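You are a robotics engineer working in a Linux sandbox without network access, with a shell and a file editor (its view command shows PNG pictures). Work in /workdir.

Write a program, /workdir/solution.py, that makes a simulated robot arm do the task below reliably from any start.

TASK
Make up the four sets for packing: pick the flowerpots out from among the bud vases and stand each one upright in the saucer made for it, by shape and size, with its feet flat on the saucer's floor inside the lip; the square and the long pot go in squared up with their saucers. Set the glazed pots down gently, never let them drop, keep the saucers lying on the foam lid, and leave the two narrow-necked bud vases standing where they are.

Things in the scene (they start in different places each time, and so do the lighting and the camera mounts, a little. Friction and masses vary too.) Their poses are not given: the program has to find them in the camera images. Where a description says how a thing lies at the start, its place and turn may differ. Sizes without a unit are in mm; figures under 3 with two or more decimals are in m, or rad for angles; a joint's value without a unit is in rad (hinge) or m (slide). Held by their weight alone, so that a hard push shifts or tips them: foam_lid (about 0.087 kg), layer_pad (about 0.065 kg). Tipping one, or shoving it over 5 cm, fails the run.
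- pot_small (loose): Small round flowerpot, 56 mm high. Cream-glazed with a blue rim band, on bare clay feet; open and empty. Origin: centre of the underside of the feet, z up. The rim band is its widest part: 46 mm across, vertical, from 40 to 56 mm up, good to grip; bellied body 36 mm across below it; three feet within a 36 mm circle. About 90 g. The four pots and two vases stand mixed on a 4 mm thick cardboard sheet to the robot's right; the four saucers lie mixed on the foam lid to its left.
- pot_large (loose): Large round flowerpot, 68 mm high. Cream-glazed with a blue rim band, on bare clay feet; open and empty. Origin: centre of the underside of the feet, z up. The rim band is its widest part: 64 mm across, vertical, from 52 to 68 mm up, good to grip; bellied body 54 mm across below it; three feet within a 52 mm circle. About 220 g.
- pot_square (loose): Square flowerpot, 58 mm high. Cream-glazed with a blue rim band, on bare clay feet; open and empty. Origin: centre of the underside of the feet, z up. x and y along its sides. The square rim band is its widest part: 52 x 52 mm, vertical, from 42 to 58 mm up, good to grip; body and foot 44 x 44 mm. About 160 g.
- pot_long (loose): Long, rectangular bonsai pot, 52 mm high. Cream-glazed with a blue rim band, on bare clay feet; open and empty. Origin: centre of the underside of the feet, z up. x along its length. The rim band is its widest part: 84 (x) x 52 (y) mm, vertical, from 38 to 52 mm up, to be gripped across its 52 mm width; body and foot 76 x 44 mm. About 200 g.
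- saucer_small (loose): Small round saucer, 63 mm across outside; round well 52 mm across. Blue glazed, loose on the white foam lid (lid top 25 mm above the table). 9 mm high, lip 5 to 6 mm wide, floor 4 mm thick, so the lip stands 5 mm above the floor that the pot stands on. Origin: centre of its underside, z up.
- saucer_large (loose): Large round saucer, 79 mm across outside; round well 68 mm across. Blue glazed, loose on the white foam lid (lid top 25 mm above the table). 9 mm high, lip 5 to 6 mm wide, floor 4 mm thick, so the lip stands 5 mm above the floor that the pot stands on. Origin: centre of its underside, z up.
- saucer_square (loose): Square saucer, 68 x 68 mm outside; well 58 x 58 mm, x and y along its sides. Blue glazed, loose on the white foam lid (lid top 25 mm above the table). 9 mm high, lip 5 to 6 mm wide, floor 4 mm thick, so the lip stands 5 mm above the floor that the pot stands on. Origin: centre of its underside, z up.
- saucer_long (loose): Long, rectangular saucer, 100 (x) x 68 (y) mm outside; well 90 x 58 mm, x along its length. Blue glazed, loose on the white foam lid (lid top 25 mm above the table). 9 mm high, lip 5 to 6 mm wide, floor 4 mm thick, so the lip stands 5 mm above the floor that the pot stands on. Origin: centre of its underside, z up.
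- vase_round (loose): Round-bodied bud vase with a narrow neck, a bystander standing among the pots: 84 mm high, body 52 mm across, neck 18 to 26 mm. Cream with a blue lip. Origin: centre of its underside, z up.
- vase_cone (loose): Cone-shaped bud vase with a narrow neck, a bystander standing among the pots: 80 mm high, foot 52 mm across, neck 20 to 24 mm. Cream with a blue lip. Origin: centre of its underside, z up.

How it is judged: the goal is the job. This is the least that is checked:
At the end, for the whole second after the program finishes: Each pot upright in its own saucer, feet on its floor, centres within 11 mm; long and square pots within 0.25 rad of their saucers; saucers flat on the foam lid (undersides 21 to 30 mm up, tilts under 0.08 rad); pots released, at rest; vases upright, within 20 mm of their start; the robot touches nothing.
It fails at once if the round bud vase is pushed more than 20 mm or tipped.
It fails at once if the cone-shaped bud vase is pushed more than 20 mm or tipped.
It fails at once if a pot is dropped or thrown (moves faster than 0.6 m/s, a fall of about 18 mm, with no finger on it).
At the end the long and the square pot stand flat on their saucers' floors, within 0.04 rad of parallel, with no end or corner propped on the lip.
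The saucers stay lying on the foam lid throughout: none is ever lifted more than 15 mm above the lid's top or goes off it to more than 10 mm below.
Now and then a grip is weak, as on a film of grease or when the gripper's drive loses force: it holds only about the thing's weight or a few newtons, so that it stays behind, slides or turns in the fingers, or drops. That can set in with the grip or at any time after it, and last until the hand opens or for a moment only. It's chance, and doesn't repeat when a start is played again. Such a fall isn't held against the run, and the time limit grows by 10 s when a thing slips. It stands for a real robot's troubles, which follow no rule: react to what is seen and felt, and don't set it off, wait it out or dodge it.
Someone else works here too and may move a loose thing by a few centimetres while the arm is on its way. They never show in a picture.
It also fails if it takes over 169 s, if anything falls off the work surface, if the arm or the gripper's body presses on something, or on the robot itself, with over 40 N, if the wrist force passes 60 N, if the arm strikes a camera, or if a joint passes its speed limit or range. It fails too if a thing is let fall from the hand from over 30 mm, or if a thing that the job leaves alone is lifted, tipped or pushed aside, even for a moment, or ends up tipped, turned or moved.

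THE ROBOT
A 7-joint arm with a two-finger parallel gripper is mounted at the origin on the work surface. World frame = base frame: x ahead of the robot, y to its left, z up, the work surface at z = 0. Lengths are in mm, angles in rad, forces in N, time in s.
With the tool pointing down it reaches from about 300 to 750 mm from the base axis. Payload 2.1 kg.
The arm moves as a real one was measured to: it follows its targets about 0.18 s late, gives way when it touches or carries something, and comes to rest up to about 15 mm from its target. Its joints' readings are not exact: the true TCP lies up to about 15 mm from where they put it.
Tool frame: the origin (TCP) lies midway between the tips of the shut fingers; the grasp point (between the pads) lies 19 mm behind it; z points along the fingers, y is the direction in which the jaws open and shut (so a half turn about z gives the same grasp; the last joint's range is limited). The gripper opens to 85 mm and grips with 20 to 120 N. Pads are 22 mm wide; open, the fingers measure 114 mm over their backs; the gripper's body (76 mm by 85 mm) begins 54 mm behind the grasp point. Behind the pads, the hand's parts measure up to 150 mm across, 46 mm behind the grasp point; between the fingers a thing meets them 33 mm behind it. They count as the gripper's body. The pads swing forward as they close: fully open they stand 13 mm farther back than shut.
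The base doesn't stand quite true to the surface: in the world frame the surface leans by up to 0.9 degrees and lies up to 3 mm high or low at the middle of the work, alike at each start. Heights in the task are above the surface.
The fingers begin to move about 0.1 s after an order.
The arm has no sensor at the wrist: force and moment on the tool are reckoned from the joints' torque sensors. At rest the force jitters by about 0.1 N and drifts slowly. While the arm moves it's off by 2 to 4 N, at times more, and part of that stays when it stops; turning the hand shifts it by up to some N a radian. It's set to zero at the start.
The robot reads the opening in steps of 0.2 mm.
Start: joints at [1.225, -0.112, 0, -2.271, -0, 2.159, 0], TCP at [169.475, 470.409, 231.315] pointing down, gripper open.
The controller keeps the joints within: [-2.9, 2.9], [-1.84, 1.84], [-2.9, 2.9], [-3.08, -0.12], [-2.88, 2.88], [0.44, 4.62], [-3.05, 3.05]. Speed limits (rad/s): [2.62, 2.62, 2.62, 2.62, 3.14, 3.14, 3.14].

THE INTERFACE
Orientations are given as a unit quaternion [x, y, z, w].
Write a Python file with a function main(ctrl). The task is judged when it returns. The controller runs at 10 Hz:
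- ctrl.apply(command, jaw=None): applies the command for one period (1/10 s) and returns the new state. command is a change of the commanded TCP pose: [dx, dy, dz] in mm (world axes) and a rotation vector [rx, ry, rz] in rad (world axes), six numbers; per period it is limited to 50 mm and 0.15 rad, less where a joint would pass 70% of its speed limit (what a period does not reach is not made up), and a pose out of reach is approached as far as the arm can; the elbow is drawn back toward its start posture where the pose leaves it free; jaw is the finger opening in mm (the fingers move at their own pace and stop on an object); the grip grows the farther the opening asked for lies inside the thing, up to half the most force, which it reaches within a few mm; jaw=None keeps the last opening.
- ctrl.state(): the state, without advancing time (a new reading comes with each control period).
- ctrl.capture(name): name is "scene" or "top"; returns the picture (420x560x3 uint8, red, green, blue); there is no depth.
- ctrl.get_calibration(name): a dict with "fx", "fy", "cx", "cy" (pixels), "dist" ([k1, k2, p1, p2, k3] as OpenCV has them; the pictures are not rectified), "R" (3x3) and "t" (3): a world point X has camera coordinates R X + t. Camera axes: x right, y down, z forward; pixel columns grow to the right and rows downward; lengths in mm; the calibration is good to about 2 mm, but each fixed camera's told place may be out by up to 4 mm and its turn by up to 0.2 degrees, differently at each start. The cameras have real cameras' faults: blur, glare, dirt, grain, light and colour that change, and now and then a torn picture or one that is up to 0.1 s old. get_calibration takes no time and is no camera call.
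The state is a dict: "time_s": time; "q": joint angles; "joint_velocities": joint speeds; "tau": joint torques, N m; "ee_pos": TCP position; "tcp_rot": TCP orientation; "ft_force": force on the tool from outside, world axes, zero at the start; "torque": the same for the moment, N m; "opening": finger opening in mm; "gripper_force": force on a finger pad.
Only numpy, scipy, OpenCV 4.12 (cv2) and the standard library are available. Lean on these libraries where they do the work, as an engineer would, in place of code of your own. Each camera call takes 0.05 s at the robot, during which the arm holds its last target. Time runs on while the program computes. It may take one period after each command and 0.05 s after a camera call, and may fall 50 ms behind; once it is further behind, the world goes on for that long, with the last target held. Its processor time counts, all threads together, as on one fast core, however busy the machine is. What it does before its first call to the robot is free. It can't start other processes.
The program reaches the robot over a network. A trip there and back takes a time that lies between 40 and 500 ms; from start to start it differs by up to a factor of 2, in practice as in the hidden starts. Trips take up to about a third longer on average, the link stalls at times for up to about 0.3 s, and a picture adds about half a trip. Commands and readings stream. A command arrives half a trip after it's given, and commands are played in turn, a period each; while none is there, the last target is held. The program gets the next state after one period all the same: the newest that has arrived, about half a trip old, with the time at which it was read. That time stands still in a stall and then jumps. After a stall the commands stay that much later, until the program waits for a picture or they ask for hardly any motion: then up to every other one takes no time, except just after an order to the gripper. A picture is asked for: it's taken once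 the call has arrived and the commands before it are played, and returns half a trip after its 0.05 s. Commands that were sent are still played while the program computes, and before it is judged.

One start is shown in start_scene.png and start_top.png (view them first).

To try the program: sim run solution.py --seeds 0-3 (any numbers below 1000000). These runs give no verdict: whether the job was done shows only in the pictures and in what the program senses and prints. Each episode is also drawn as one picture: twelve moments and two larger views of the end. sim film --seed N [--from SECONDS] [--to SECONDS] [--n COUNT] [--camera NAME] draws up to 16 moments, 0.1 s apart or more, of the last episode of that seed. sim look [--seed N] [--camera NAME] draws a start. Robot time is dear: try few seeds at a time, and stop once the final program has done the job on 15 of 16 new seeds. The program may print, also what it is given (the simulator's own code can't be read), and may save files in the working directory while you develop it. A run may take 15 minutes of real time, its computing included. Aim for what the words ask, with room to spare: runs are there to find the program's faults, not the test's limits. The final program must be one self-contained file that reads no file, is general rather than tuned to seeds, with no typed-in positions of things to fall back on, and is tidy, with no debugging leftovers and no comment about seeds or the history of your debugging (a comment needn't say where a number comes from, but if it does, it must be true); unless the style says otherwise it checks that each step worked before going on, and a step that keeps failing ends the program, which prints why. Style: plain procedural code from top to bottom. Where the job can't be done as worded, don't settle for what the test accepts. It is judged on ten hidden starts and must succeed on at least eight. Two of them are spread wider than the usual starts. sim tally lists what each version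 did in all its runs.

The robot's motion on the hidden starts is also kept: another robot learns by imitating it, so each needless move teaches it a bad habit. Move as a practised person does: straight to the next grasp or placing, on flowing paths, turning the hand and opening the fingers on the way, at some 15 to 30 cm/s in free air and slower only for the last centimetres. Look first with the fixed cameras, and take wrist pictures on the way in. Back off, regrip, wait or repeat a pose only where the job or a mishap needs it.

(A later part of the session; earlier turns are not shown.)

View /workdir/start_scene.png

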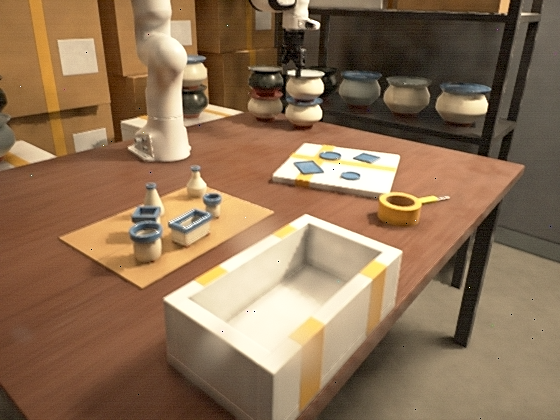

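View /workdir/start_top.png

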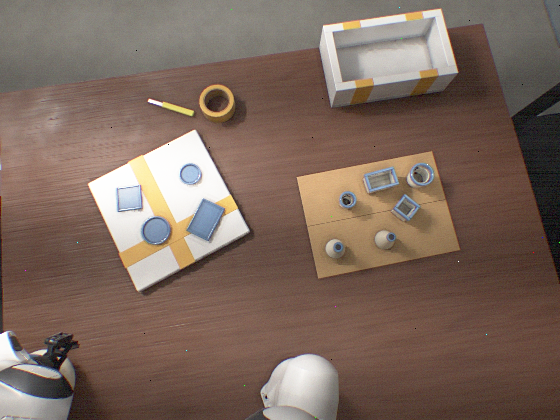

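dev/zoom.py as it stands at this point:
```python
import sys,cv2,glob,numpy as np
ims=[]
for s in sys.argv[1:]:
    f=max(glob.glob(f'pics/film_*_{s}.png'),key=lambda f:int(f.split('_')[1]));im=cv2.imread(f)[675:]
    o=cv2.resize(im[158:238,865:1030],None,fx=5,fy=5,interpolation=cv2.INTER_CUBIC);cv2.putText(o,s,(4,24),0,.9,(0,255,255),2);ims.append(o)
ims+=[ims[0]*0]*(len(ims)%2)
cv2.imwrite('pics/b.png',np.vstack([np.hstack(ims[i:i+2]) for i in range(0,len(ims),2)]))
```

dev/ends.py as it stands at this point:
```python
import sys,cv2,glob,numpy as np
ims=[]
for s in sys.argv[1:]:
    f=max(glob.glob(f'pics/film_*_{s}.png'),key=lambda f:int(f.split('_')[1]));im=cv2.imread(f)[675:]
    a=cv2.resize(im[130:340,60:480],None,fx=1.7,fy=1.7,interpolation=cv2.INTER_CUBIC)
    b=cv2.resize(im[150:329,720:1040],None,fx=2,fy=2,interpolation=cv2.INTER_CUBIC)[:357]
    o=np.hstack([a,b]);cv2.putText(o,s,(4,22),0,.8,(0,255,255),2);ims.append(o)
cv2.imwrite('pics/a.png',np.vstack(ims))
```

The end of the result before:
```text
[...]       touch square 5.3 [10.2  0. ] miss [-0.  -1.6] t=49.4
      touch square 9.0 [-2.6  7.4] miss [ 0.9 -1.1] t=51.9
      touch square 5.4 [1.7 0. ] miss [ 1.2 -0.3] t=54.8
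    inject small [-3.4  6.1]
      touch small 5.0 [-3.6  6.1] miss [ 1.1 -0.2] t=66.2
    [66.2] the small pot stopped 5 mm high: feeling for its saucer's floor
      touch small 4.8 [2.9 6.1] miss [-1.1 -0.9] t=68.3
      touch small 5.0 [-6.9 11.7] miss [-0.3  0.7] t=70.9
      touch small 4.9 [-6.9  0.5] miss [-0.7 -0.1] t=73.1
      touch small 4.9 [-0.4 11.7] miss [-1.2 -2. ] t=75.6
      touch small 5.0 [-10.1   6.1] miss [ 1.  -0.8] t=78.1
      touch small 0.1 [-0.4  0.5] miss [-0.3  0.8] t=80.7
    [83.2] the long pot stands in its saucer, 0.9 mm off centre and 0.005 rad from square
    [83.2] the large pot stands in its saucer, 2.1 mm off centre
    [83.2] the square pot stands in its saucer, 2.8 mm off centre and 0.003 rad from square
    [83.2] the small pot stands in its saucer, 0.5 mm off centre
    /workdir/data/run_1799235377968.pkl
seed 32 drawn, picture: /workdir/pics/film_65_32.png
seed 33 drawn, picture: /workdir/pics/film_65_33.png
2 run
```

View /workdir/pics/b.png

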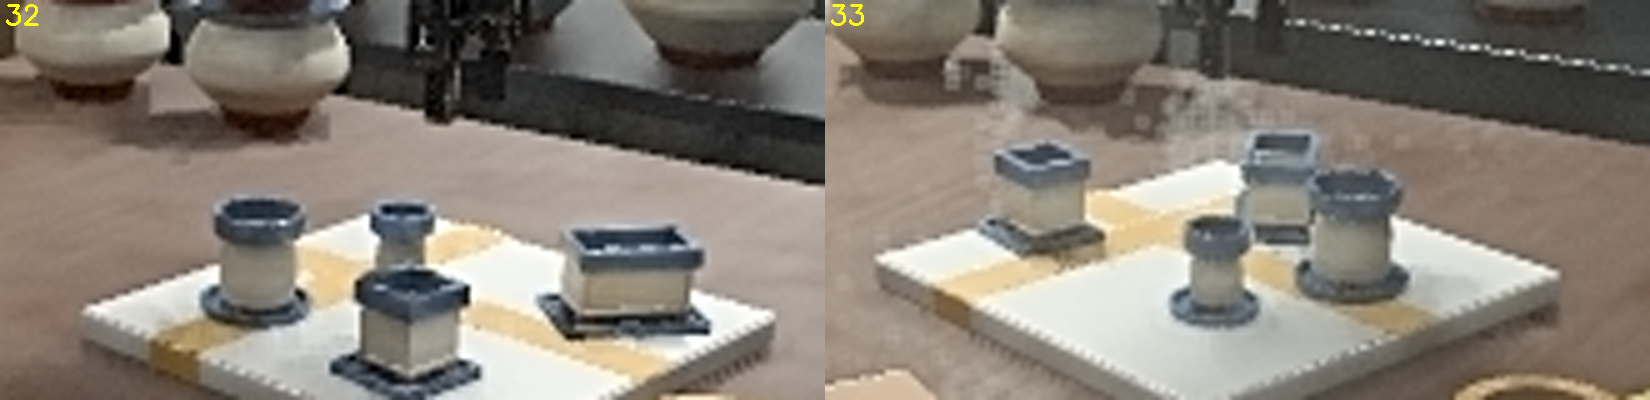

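```bash
cd /workdir && OMP_NUM_THREADS=1 python - <<'E'
import pickle,glob
L=pickle.load(open(sorted(glob.glob('data/run_*'))[-2],'rb'))
print([(round(e[-1]['time_s'],1),round(e[-1]['gripper_force']),e[-1]['opening']) for e in L if e[0]=='apply' and 54<e[-1]['time_s']<61 and e[-1]['gripper_force']<55])
E
ls dev/inject.py 2>&1; python -m pyflakes solution.py; awk 'length>120{print FNR": "length}' solution.py; sim run solution.py --seeds 130-133; python dev/zoom.py 130 131 132 133; python dev/ends.py 130 131 132 133
```

View /workdir/pics/a.png

View /workdir/pics/b.png

```text
[(54.3, 0, 77.92200000000001), (54.4, 0, 77.92200000000001), (54.5, 0, 77.92200000000001), (54.7, 0, 77.92200000000001), (54.8, 0, 77.92200000000001), (54.9, 0, 77.92200000000001), (55.0, 0, 77.92200000000001), (55.0, 0, 77.92200000000001), (55.2, 0, 77.92200000000001), (55.2, 0, 77.92200000000001), (55.3, 0, 77.92200000000001), (55.5, 0, 77.92200000000001), (55.5, 0, 73.482), (55.7, 0, 58.164), (60.3, 15, 51.726), (60.4, 13, 51.726), (60.5, 13, 51.726), (60.6, 13, 51.726), (60.7, 13, 51.726), (61.0, 0, 55.722)]
ls: cannot access 'dev/inject.py': No such file or directory
seed 130: ran (53.01 s, 0.58 s of it while the program computed)
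  peaks (forces smoothed over 0.04 s; joint_speed as a share of its limit): {'wrist_N': 13.55, 'joint_speed': 0.25}
  printed:
    the grip on the small pot is weak
    the grip on the small pot is weak
    the grip on the long pot is weak
    the long pot stands in its saucer, 0.7 mm off centre and 0.002 rad from square
    the large pot stands in its saucer, 0.7 mm off centre
    the square pot stands in its saucer, 1.5 mm off centre and 0.001 rad from square
    the small pot stands in its saucer, 2.4 mm off centre
seed 131: ran (48.13 s, 0.64 s of it while the program computed)
  peaks (forces smoothed over 0.04 s; joint_speed as a share of its limit): {'wrist_N': 10.31, 'joint_speed': 0.49}
  printed:
    the long pot stands in its saucer, 0.7 mm off centre and 0.002 rad from square
    the large pot stands in its saucer, 1.1 mm off centre
    the square pot stands in its saucer, 0.5 mm off centre and 0.006 rad from square
    the small pot stands in its saucer, 2.4 mm off centre
seed 132: ran (51.48 s, 0.63 s of it while the program computed)
  peaks (forces smoothed over 0.04 s; joint_speed as a share of its limit): {'wrist_N': 11.46, 'joint_speed': 0.29}
  printed:
    the grip on the square pot is weak
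    the long pot stands in its saucer, 1.2 mm off centre and 0.012 rad from square
    the large pot stands in its saucer, 1.0 mm off centre
    the square pot stands in its saucer, 1.2 mm off centre and 0.014 rad from square
    the small pot stands in its saucer, 2.6 mm off centre
seed 133: ran (52.53 s, 0.57 s of it while the program computed)
  peaks (forces smoothed over 0.04 s; joint_speed as a share of its limit): {'wrist_N': 11.07, 'joint_speed': 0.4}
  printed:
    the long pot stands in its saucer, 1.9 mm off centre and 0.004 rad from square
    the large pot stands in its saucer, 1.6 mm off centre
    the square pot stands in its saucer, 1.1 mm off centre and 0.003 rad from square
    the small pot stands in its saucer, 0.4 mm off centre
seed 130 drawn, picture: /workdir/pics/film_69_130.png
seed 131 drawn, picture: /workdir/pics/film_69_131.png
seed 132 drawn, picture: /workdir/pics/film_69_132.png
seed 133 drawn, picture: /workdir/pics/film_69_133.png
4 run
```

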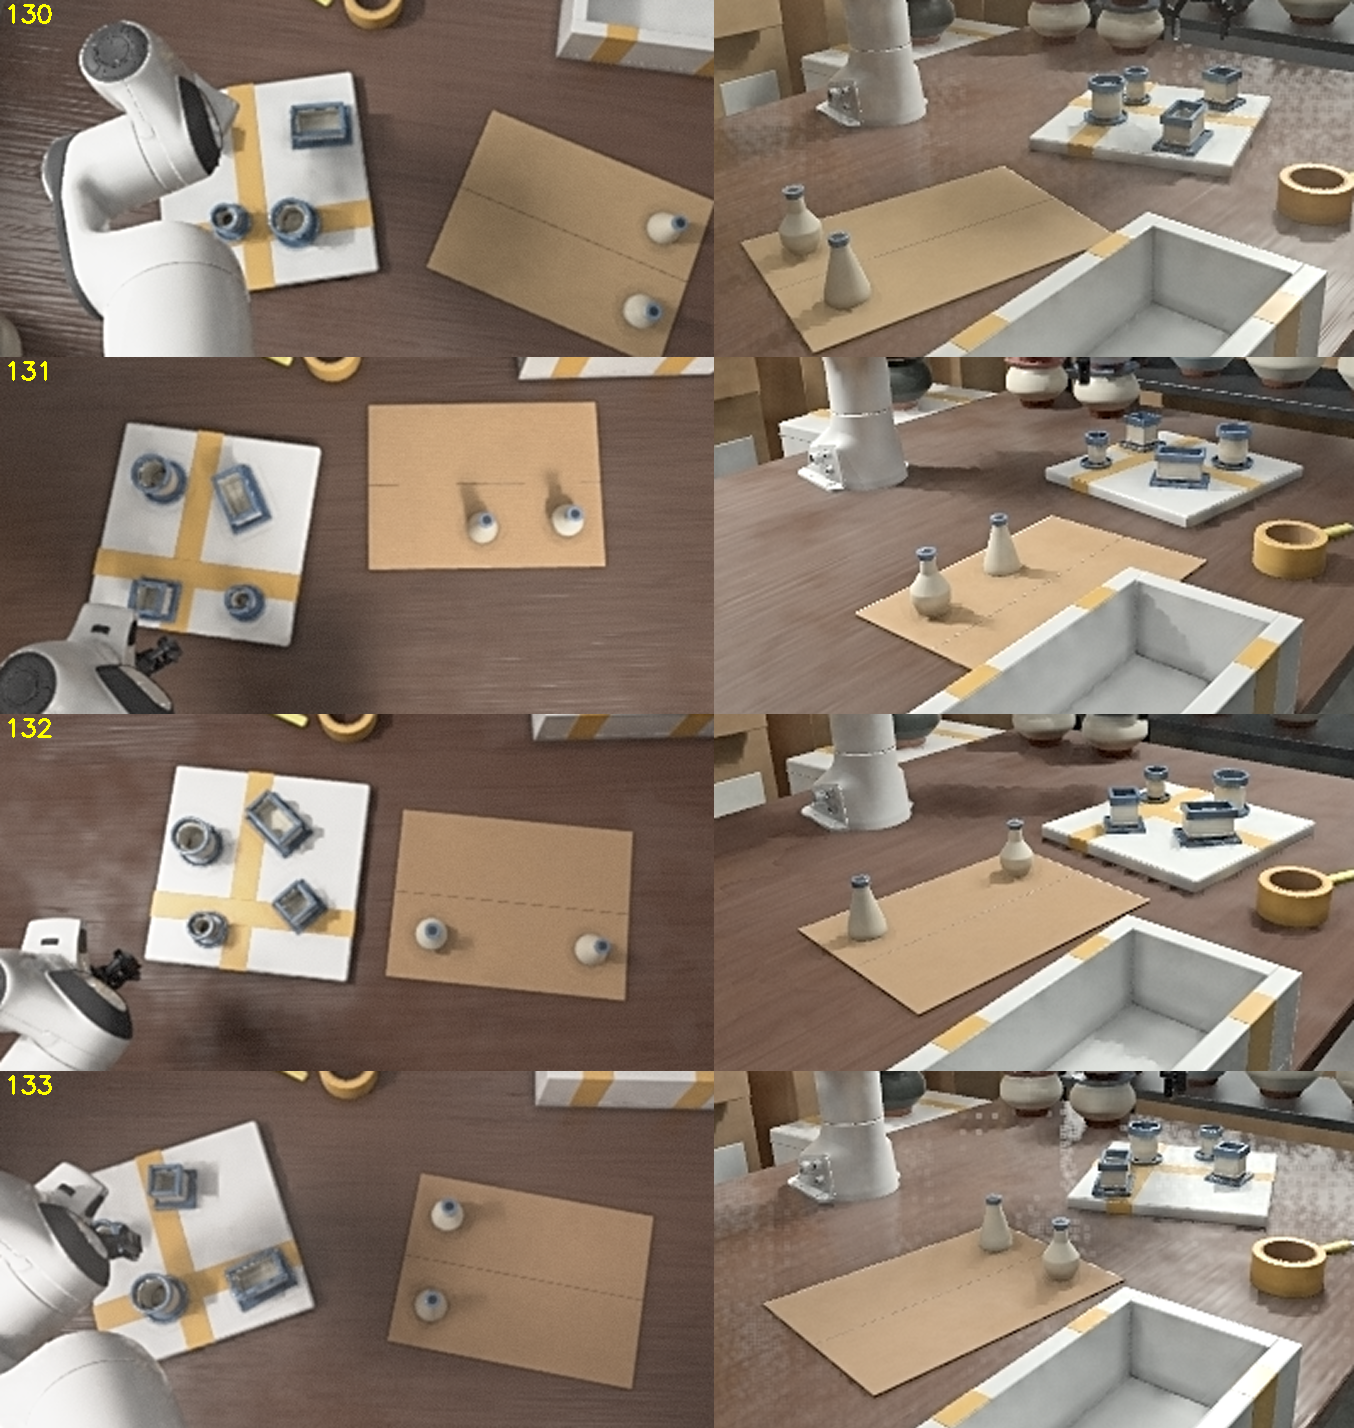

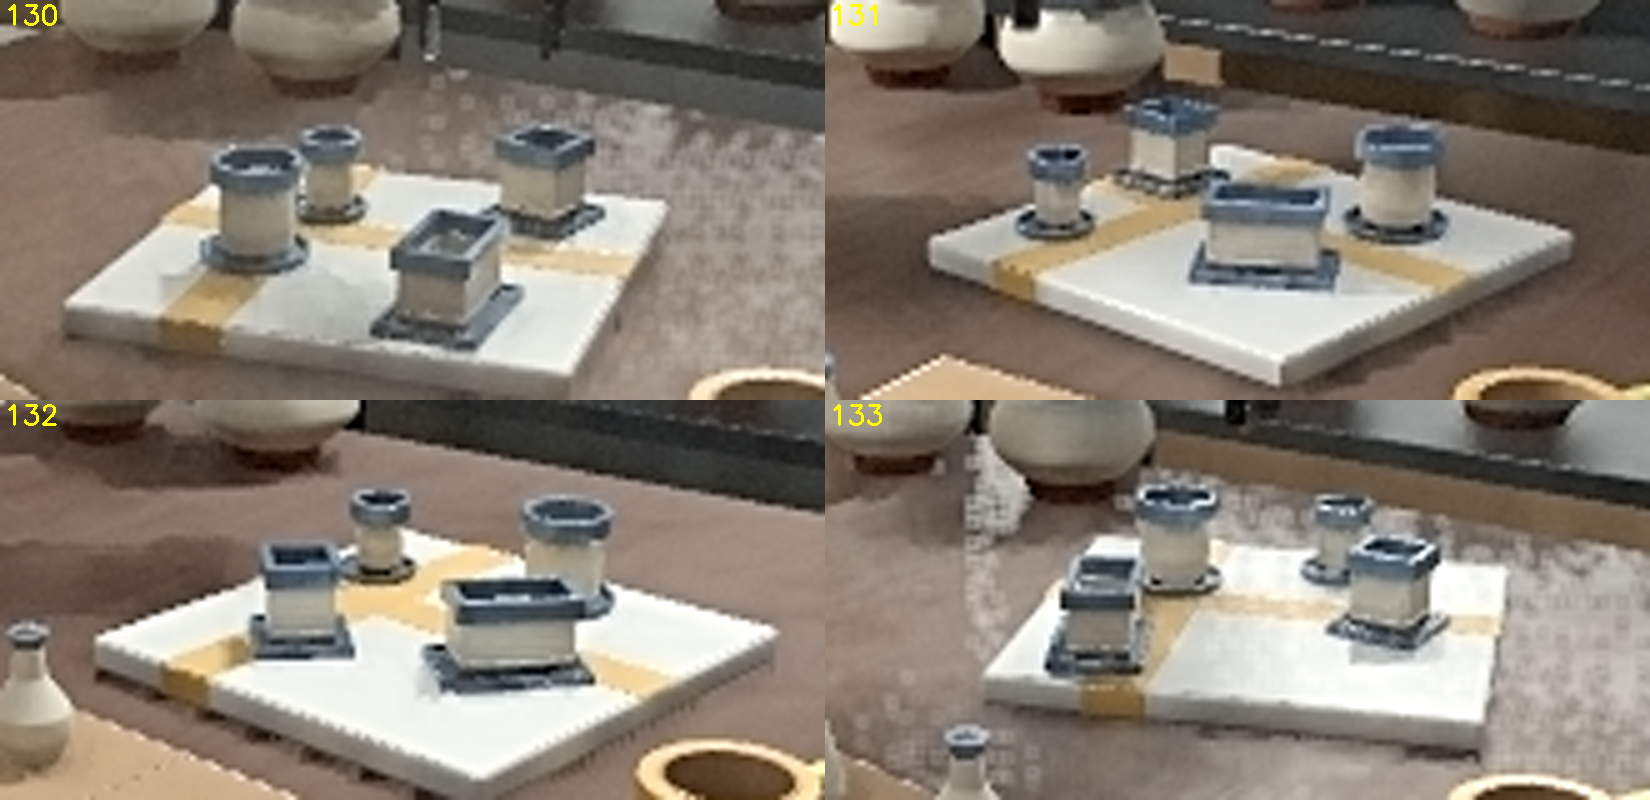

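```bash
cd /workdir && sim run solution.py --seeds 134-137; python dev/zoom.py 134 135 136 137; python dev/ends.py 134 135 136 137
```

View /workdir/pics/a.png

View /workdir/pics/b.png

```text
seed 134: ran (54.97 s, 0.56 s of it while the program computed)
  peaks (forces smoothed over 0.04 s; joint_speed as a share of its limit): {'wrist_N': 10.81, 'joint_speed': 0.28}
  printed:
    the long pot stopped 4 mm high: feeling for its saucer's floor
    the long pot stands in its saucer, 2.0 mm off centre and 0.002 rad from square
    the large pot stands in its saucer, 0.4 mm off centre
    the square pot stands in its saucer, 2.6 mm off centre and 0.009 rad from square
    the small pot stands in its saucer, 2.4 mm off centre
seed 135: ran (51.5 s, 0.49 s of it while the program computed)
  peaks (forces smoothed over 0.04 s; joint_speed as a share of its limit): {'wrist_N': 9.42, 'joint_speed': 0.45}
  printed:
    the long pot stands in its saucer, 0.7 mm off centre and 0.011 rad from square
    the large pot stands in its saucer, 1.7 mm off centre
    the square pot stands in its saucer, 1.7 mm off centre and 0.004 rad from square
    the small pot stands in its saucer, 1.3 mm off centre
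seed 136: ran (45.83 s, 0.66 s of it while the program computed)
  peaks (forces smoothed over 0.04 s; joint_speed as a share of its limit): {'wrist_N': 14.8, 'joint_speed': 0.33}
  printed:
    the long pot stands in its saucer, 1.1 mm off centre and 0.002 rad from square
    the large pot stands in its saucer, 0.9 mm off centre
    the square pot stands in its saucer, 1.5 mm off centre and 0.008 rad from square
    the small pot stands in its saucer, 1.9 mm off centre
seed 137: ran (49.9 s, 0.54 s of it while the program computed)
  peaks (forces smoothed over 0.04 s; joint_speed as a share of its limit): {'wrist_N': 11.21, 'joint_speed': 0.4}
  printed:
    the grip on the long pot is weak
    the long pot stands in its saucer, 1.8 mm off centre and 0.004 rad from square
    the large pot stands in its saucer, 2.5 mm off centre
    the square pot stands in its saucer, 1.8 mm off centre and 0.006 rad from square
    the small pot stands in its saucer, 1.6 mm off centre
seed 134 drawn, picture: /workdir/pics/film_73_134.png
seed 135 drawn, picture: /workdir/pics/film_73_135.png
seed 136 drawn, picture: /workdir/pics/film_73_136.png
seed 137 drawn, picture: /workdir/pics/film_73_137.png
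4 run
```

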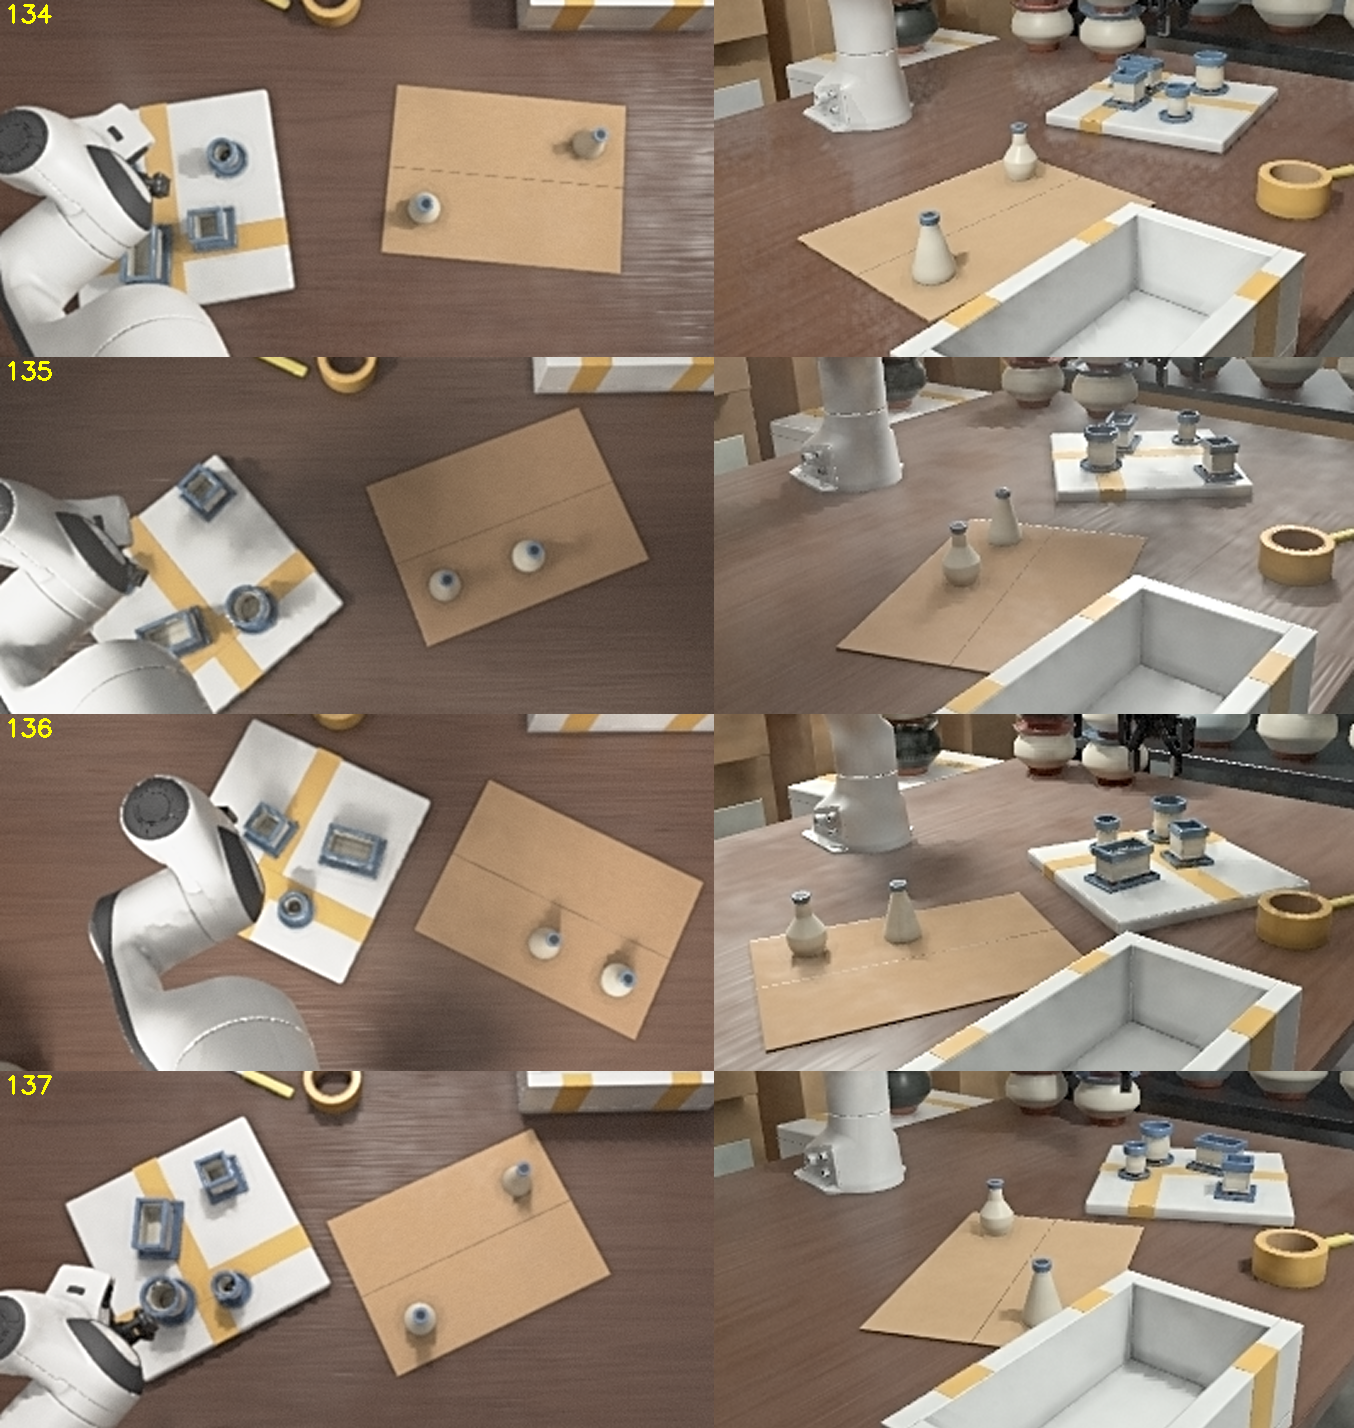

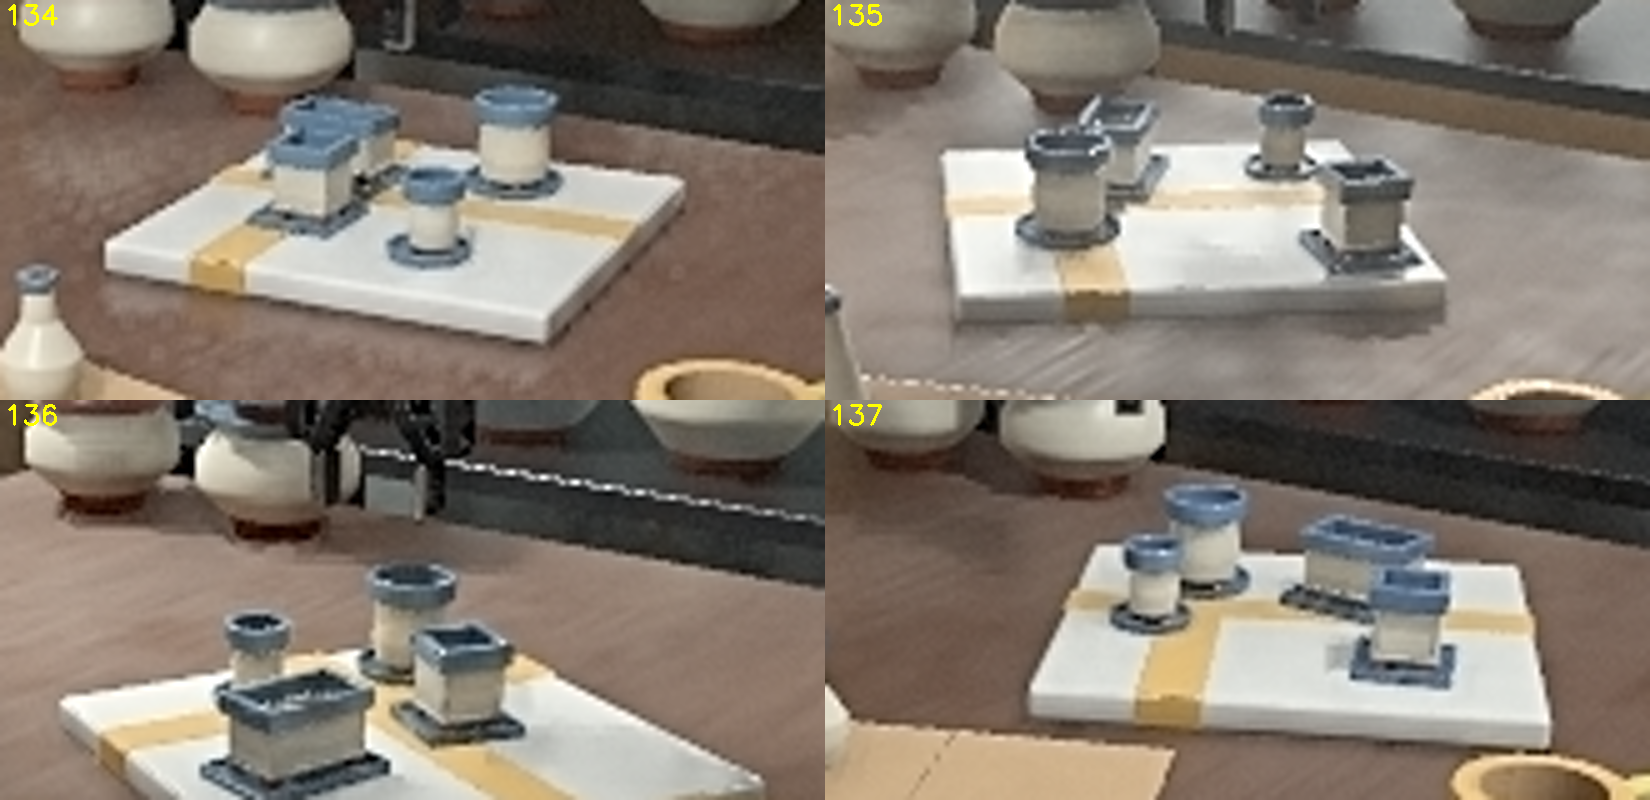

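```bash
cd /workdir && sim run solution.py --seeds 138-141; python dev/zoom.py 138 139 140 141; python dev/ends.py 138 139 140 141
```

View /workdir/pics/a.png

View /workdir/pics/b.png

```text
seed 138: ran (48.28 s, 0.47 s of it while the program computed)
  peaks (forces smoothed over 0.04 s; joint_speed as a share of its limit): {'wrist_N': 9.75, 'joint_speed': 0.4}
  printed:
    the long pot stands in its saucer, 1.8 mm off centre and 0.002 rad from square
    the large pot stands in its saucer, 1.2 mm off centre
    the square pot stands in its saucer, 2.8 mm off centre and 0.003 rad from square
    the small pot stands in its saucer, 2.3 mm off centre
seed 139: ran (46.18 s, 0.76 s of it while the program computed)
  peaks (forces smoothed over 0.04 s; joint_speed as a share of its limit): {'wrist_N': 10.36, 'joint_speed': 0.26}
  printed:
    the long pot stands in its saucer, 1.1 mm off centre and 0.011 rad from square
    the large pot stands in its saucer, 0.6 mm off centre
    the square pot stands in its saucer, 0.8 mm off centre and 0.000 rad from square
    the small pot stands in its saucer, 1.1 mm off centre
seed 140: ran (46.5 s, 0.54 s of it while the program computed)
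  peaks (forces smoothed over 0.04 s; joint_speed as a share of its limit): {'wrist_N': 9.01, 'joint_speed': 0.26}
  printed:
    the long pot stands in its saucer, 0.8 mm off centre and 0.001 rad from square
    the large pot stands in its saucer, 0.7 mm off centre
    the square pot stands in its saucer, 1.8 mm off centre and 0.005 rad from square
    the small pot stands in its saucer, 1.0 mm off centre
seed 141: ran (52.38 s, 0.55 s of it while the program computed)
  peaks (forces smoothed over 0.04 s; joint_speed as a share of its limit): {'wrist_N': 11.47, 'joint_speed': 0.28}
  printed:
    the long pot stands in its saucer, 0.6 mm off centre and 0.005 rad from square
    the large pot stands in its saucer, 0.8 mm off centre
    the square pot stands in its saucer, 2.0 mm off centre and 0.012 rad from square
    the small pot stands in its saucer, 2.5 mm off centre
seed 138 drawn, picture: /workdir/pics/film_77_138.png
seed 139 drawn, picture: /workdir/pics/film_77_139.png
seed 140 drawn, picture: /workdir/pics/film_77_140.png
seed 141 drawn, picture: /workdir/pics/film_77_141.png
4 run
```

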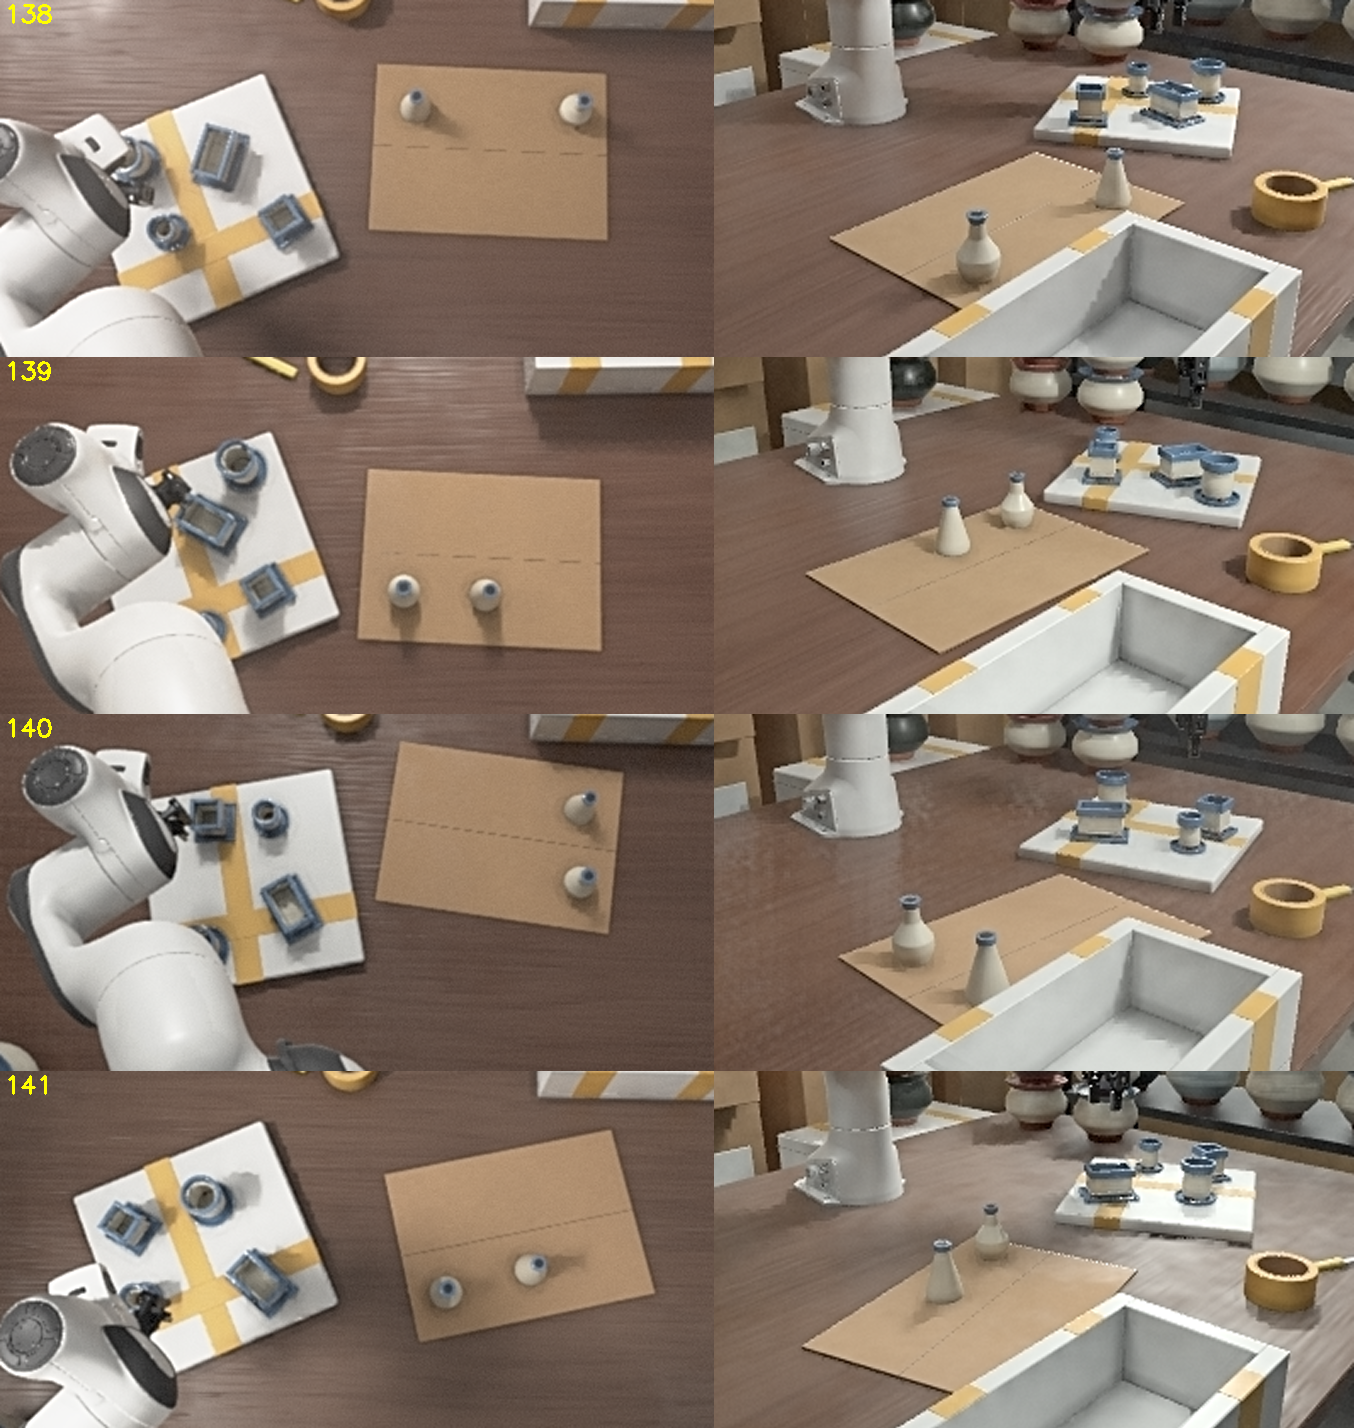

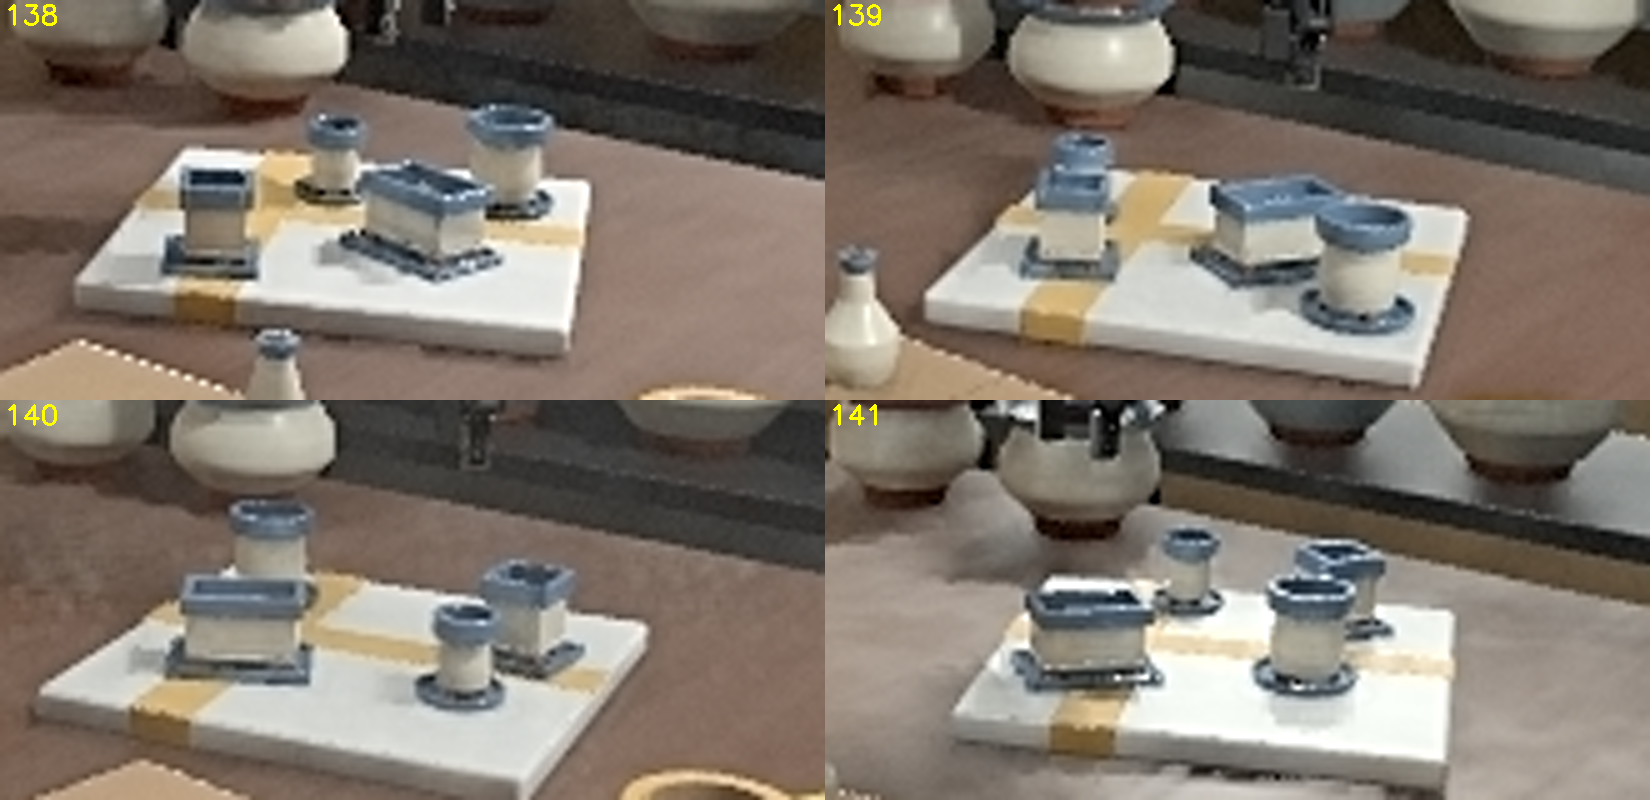

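```bash
cd /workdir && sim run solution.py --seeds 142-145; python dev/zoom.py 142 143 144 145; python dev/ends.py 142 143 144 145; sim tally | tail -8
```

View /workdir/pics/a.png

View /workdir/pics/b.png

```text
seed 142: ran (52.78 s, 0.73 s of it while the program computed)
  peaks (forces smoothed over 0.04 s; joint_speed as a share of its limit): {'wrist_N': 11.07, 'joint_speed': 0.42}
  printed:
    the long pot stands in its saucer, 0.1 mm off centre and 0.005 rad from square
    the large pot stands in its saucer, 1.4 mm off centre
    the square pot stands in its saucer, 2.1 mm off centre and 0.004 rad from square
    the small pot stands in its saucer, 3.5 mm off centre
seed 143: ran (51.18 s, 0.59 s of it while the program computed)
  peaks (forces smoothed over 0.04 s; joint_speed as a share of its limit): {'wrist_N': 10.36, 'joint_speed': 0.33}
  printed:
    the long pot stands in its saucer, 0.4 mm off centre and 0.002 rad from square
    the large pot stands in its saucer, 0.5 mm off centre
    the square pot stands in its saucer, 0.9 mm off centre and 0.000 rad from square
    the small pot stands in its saucer, 0.8 mm off centre
seed 144: ran (47.0 s, 0.46 s of it while the program computed)
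  peaks (forces smoothed over 0.04 s; joint_speed as a share of its limit): {'wrist_N': 12.52, 'joint_speed': 0.34}
  printed:
    the long pot stands in its saucer, 1.1 mm off centre and 0.003 rad from square
    the large pot stands in its saucer, 0.9 mm off centre
    the square pot stands in its saucer, 1.5 mm off centre and 0.005 rad from square
    the small pot stands in its saucer, 2.1 mm off centre
seed 145: ran (53.01 s, 0.65 s of it while the program computed)
  peaks (forces smoothed over 0.04 s; joint_speed as a share of its limit): {'wrist_N': 10.6, 'joint_speed': 0.28}
  printed:
    the large pot stopped 3 mm high: feeling for its saucer's floor
    the long pot stands in its saucer, 2.0 mm off centre and 0.006 rad from square
    the large pot stands in its saucer, 2.0 mm off centre
    the square pot stands in its saucer, 2.0 mm off centre and 0.003 rad from square
    the small pot stands in its saucer, 1.5 mm off centre
seed 142 drawn, picture: /workdir/pics/film_81_142.png
seed 143 drawn, picture: /workdir/pics/film_81_143.png
seed 144 drawn, picture: /workdir/pics/film_81_144.png
seed 145 drawn, picture: /workdir/pics/film_81_145.png
4 run
version 5, dev/run.py: 1 runs, on seeds 7; peak wrist force 22 N, highest fall 0 mm, largest shift of a thing to be left alone 0 mm
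version 6, dev/run.py: 6 runs, on seeds 1-6; peak wrist force 14 N, highest fall 0 mm, largest shift of a thing to be left alone 0 mm
version 7, dev/run.py: 14 runs, on seeds 8-21; peak wrist force 13 N, highest fall 1 mm, largest shift of a thing to be left alone 0 mm
version 8, dev/run.py: 6 runs, on seeds 22-27; peak wrist force 15 N, highest fall 46 mm, largest shift of a thing to be left alone 11 mm
version 9, solution.py: 4 runs, on seeds 100-103; peak wrist force 13 N, highest fall 0 mm, largest shift of a thing to be left alone 0 mm
version 10, dev/run.py: 8 runs, on seeds 30-33,103,241,247; peak wrist force 15 N, highest fall 0 mm, largest shift of a thing to be left alone 0 mm
version 11, solution.py: 12 runs, on seeds 110-121; peak wrist force 14 N, highest fall 0 mm, largest shift of a thing to be left alone 0 mm
version 12, solution.py as it stands: 16 runs, on seeds 130-145; peak wrist force 15 N, highest fall 0 mm, largest shift of a thing to be left alone 0 mm
```

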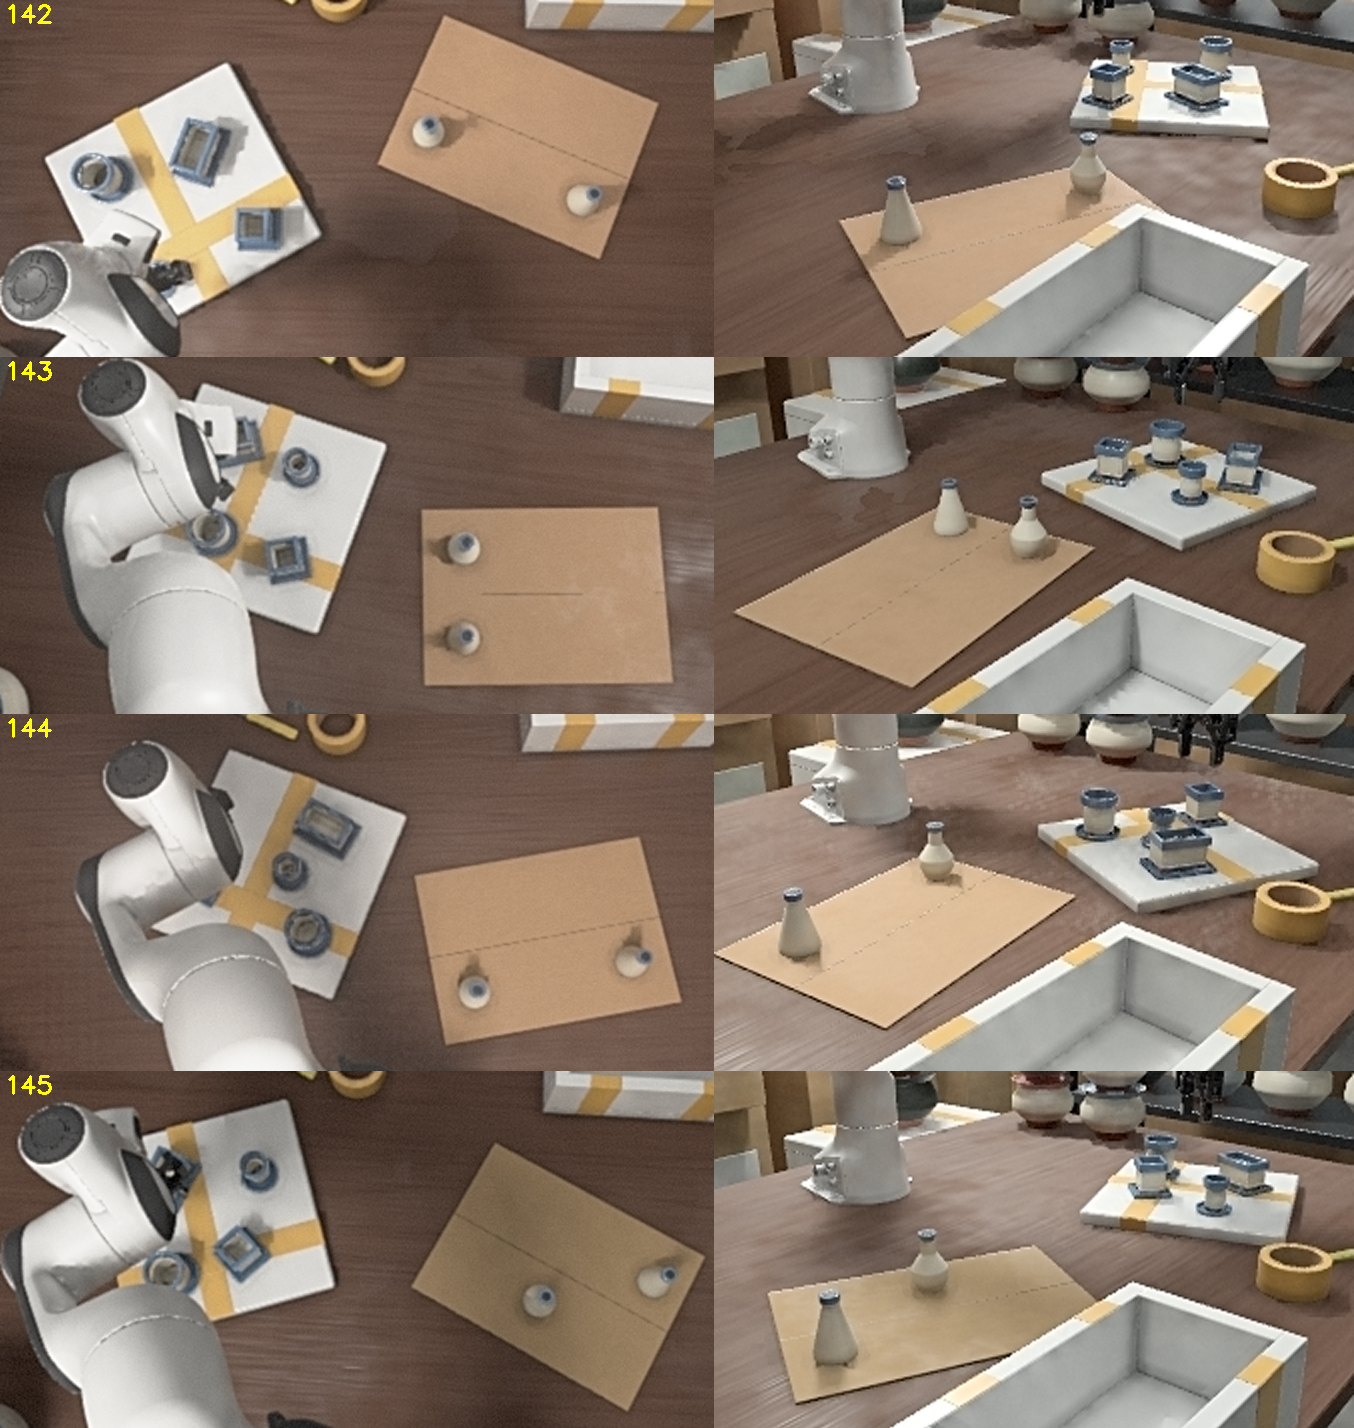

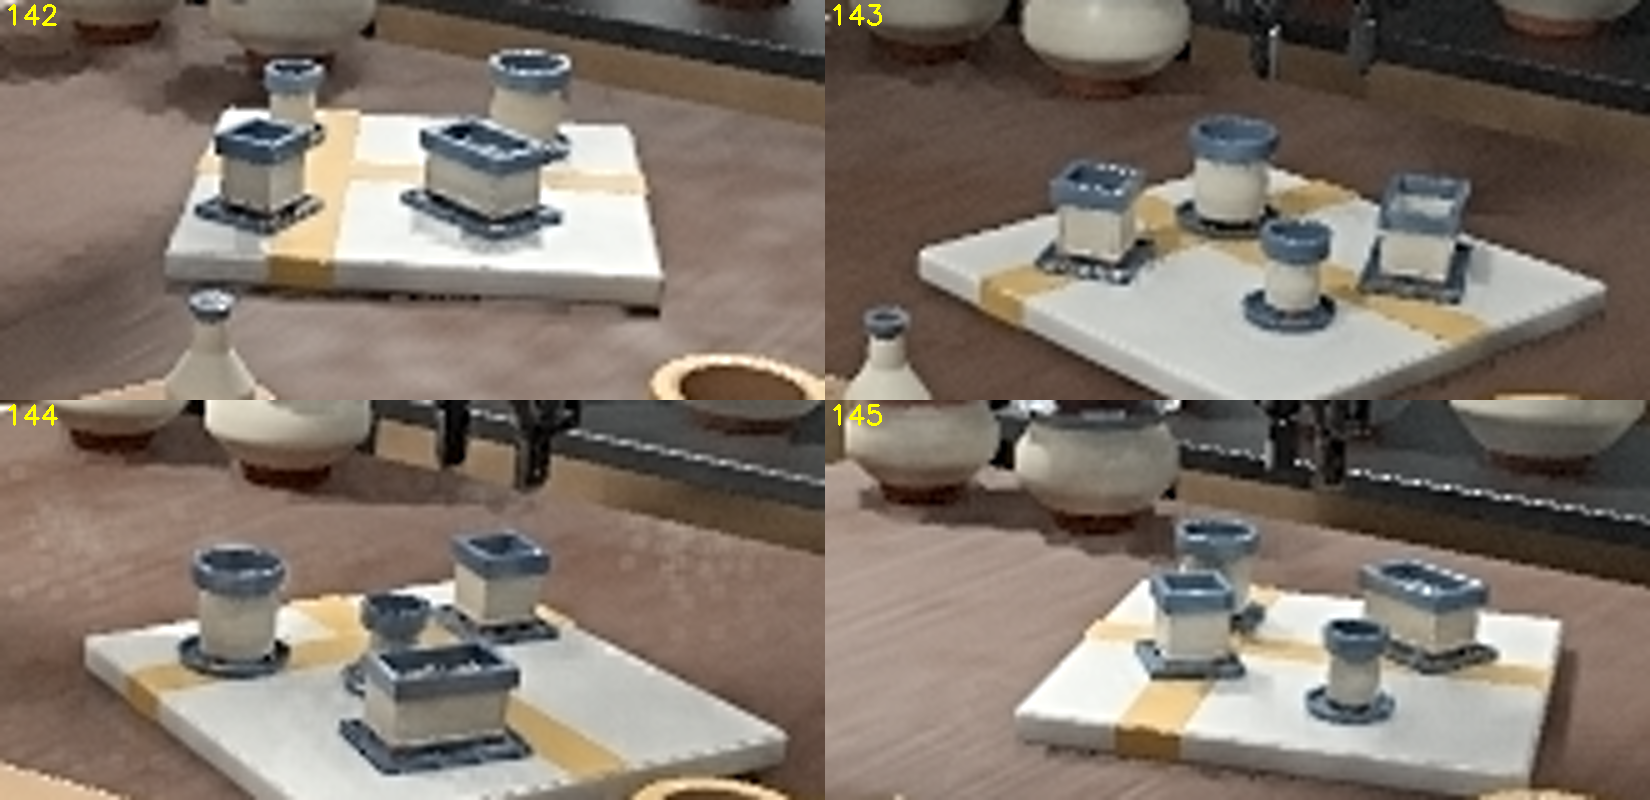

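```bash
cd /workdir && grep -nE "seed|debug|open\(|pickle|TODO|^import|^from" solution.py; python -m py_compile solution.py && wc -l solution.py; sim tally | tail -1
```

```text
10:from itertools import combinations, permutations, product
11:from types import SimpleNamespace
13:import cv2
14:import numpy as np
15:from scipy import fft
16:from scipy.spatial.transform import Rotation
1255 solution.py
version 12, solution.py as it stands: 16 runs, on seeds 130-145; peak wrist force 15 N, highest fall 0 mm, largest shift of a thing to be left alone 0 mm
```

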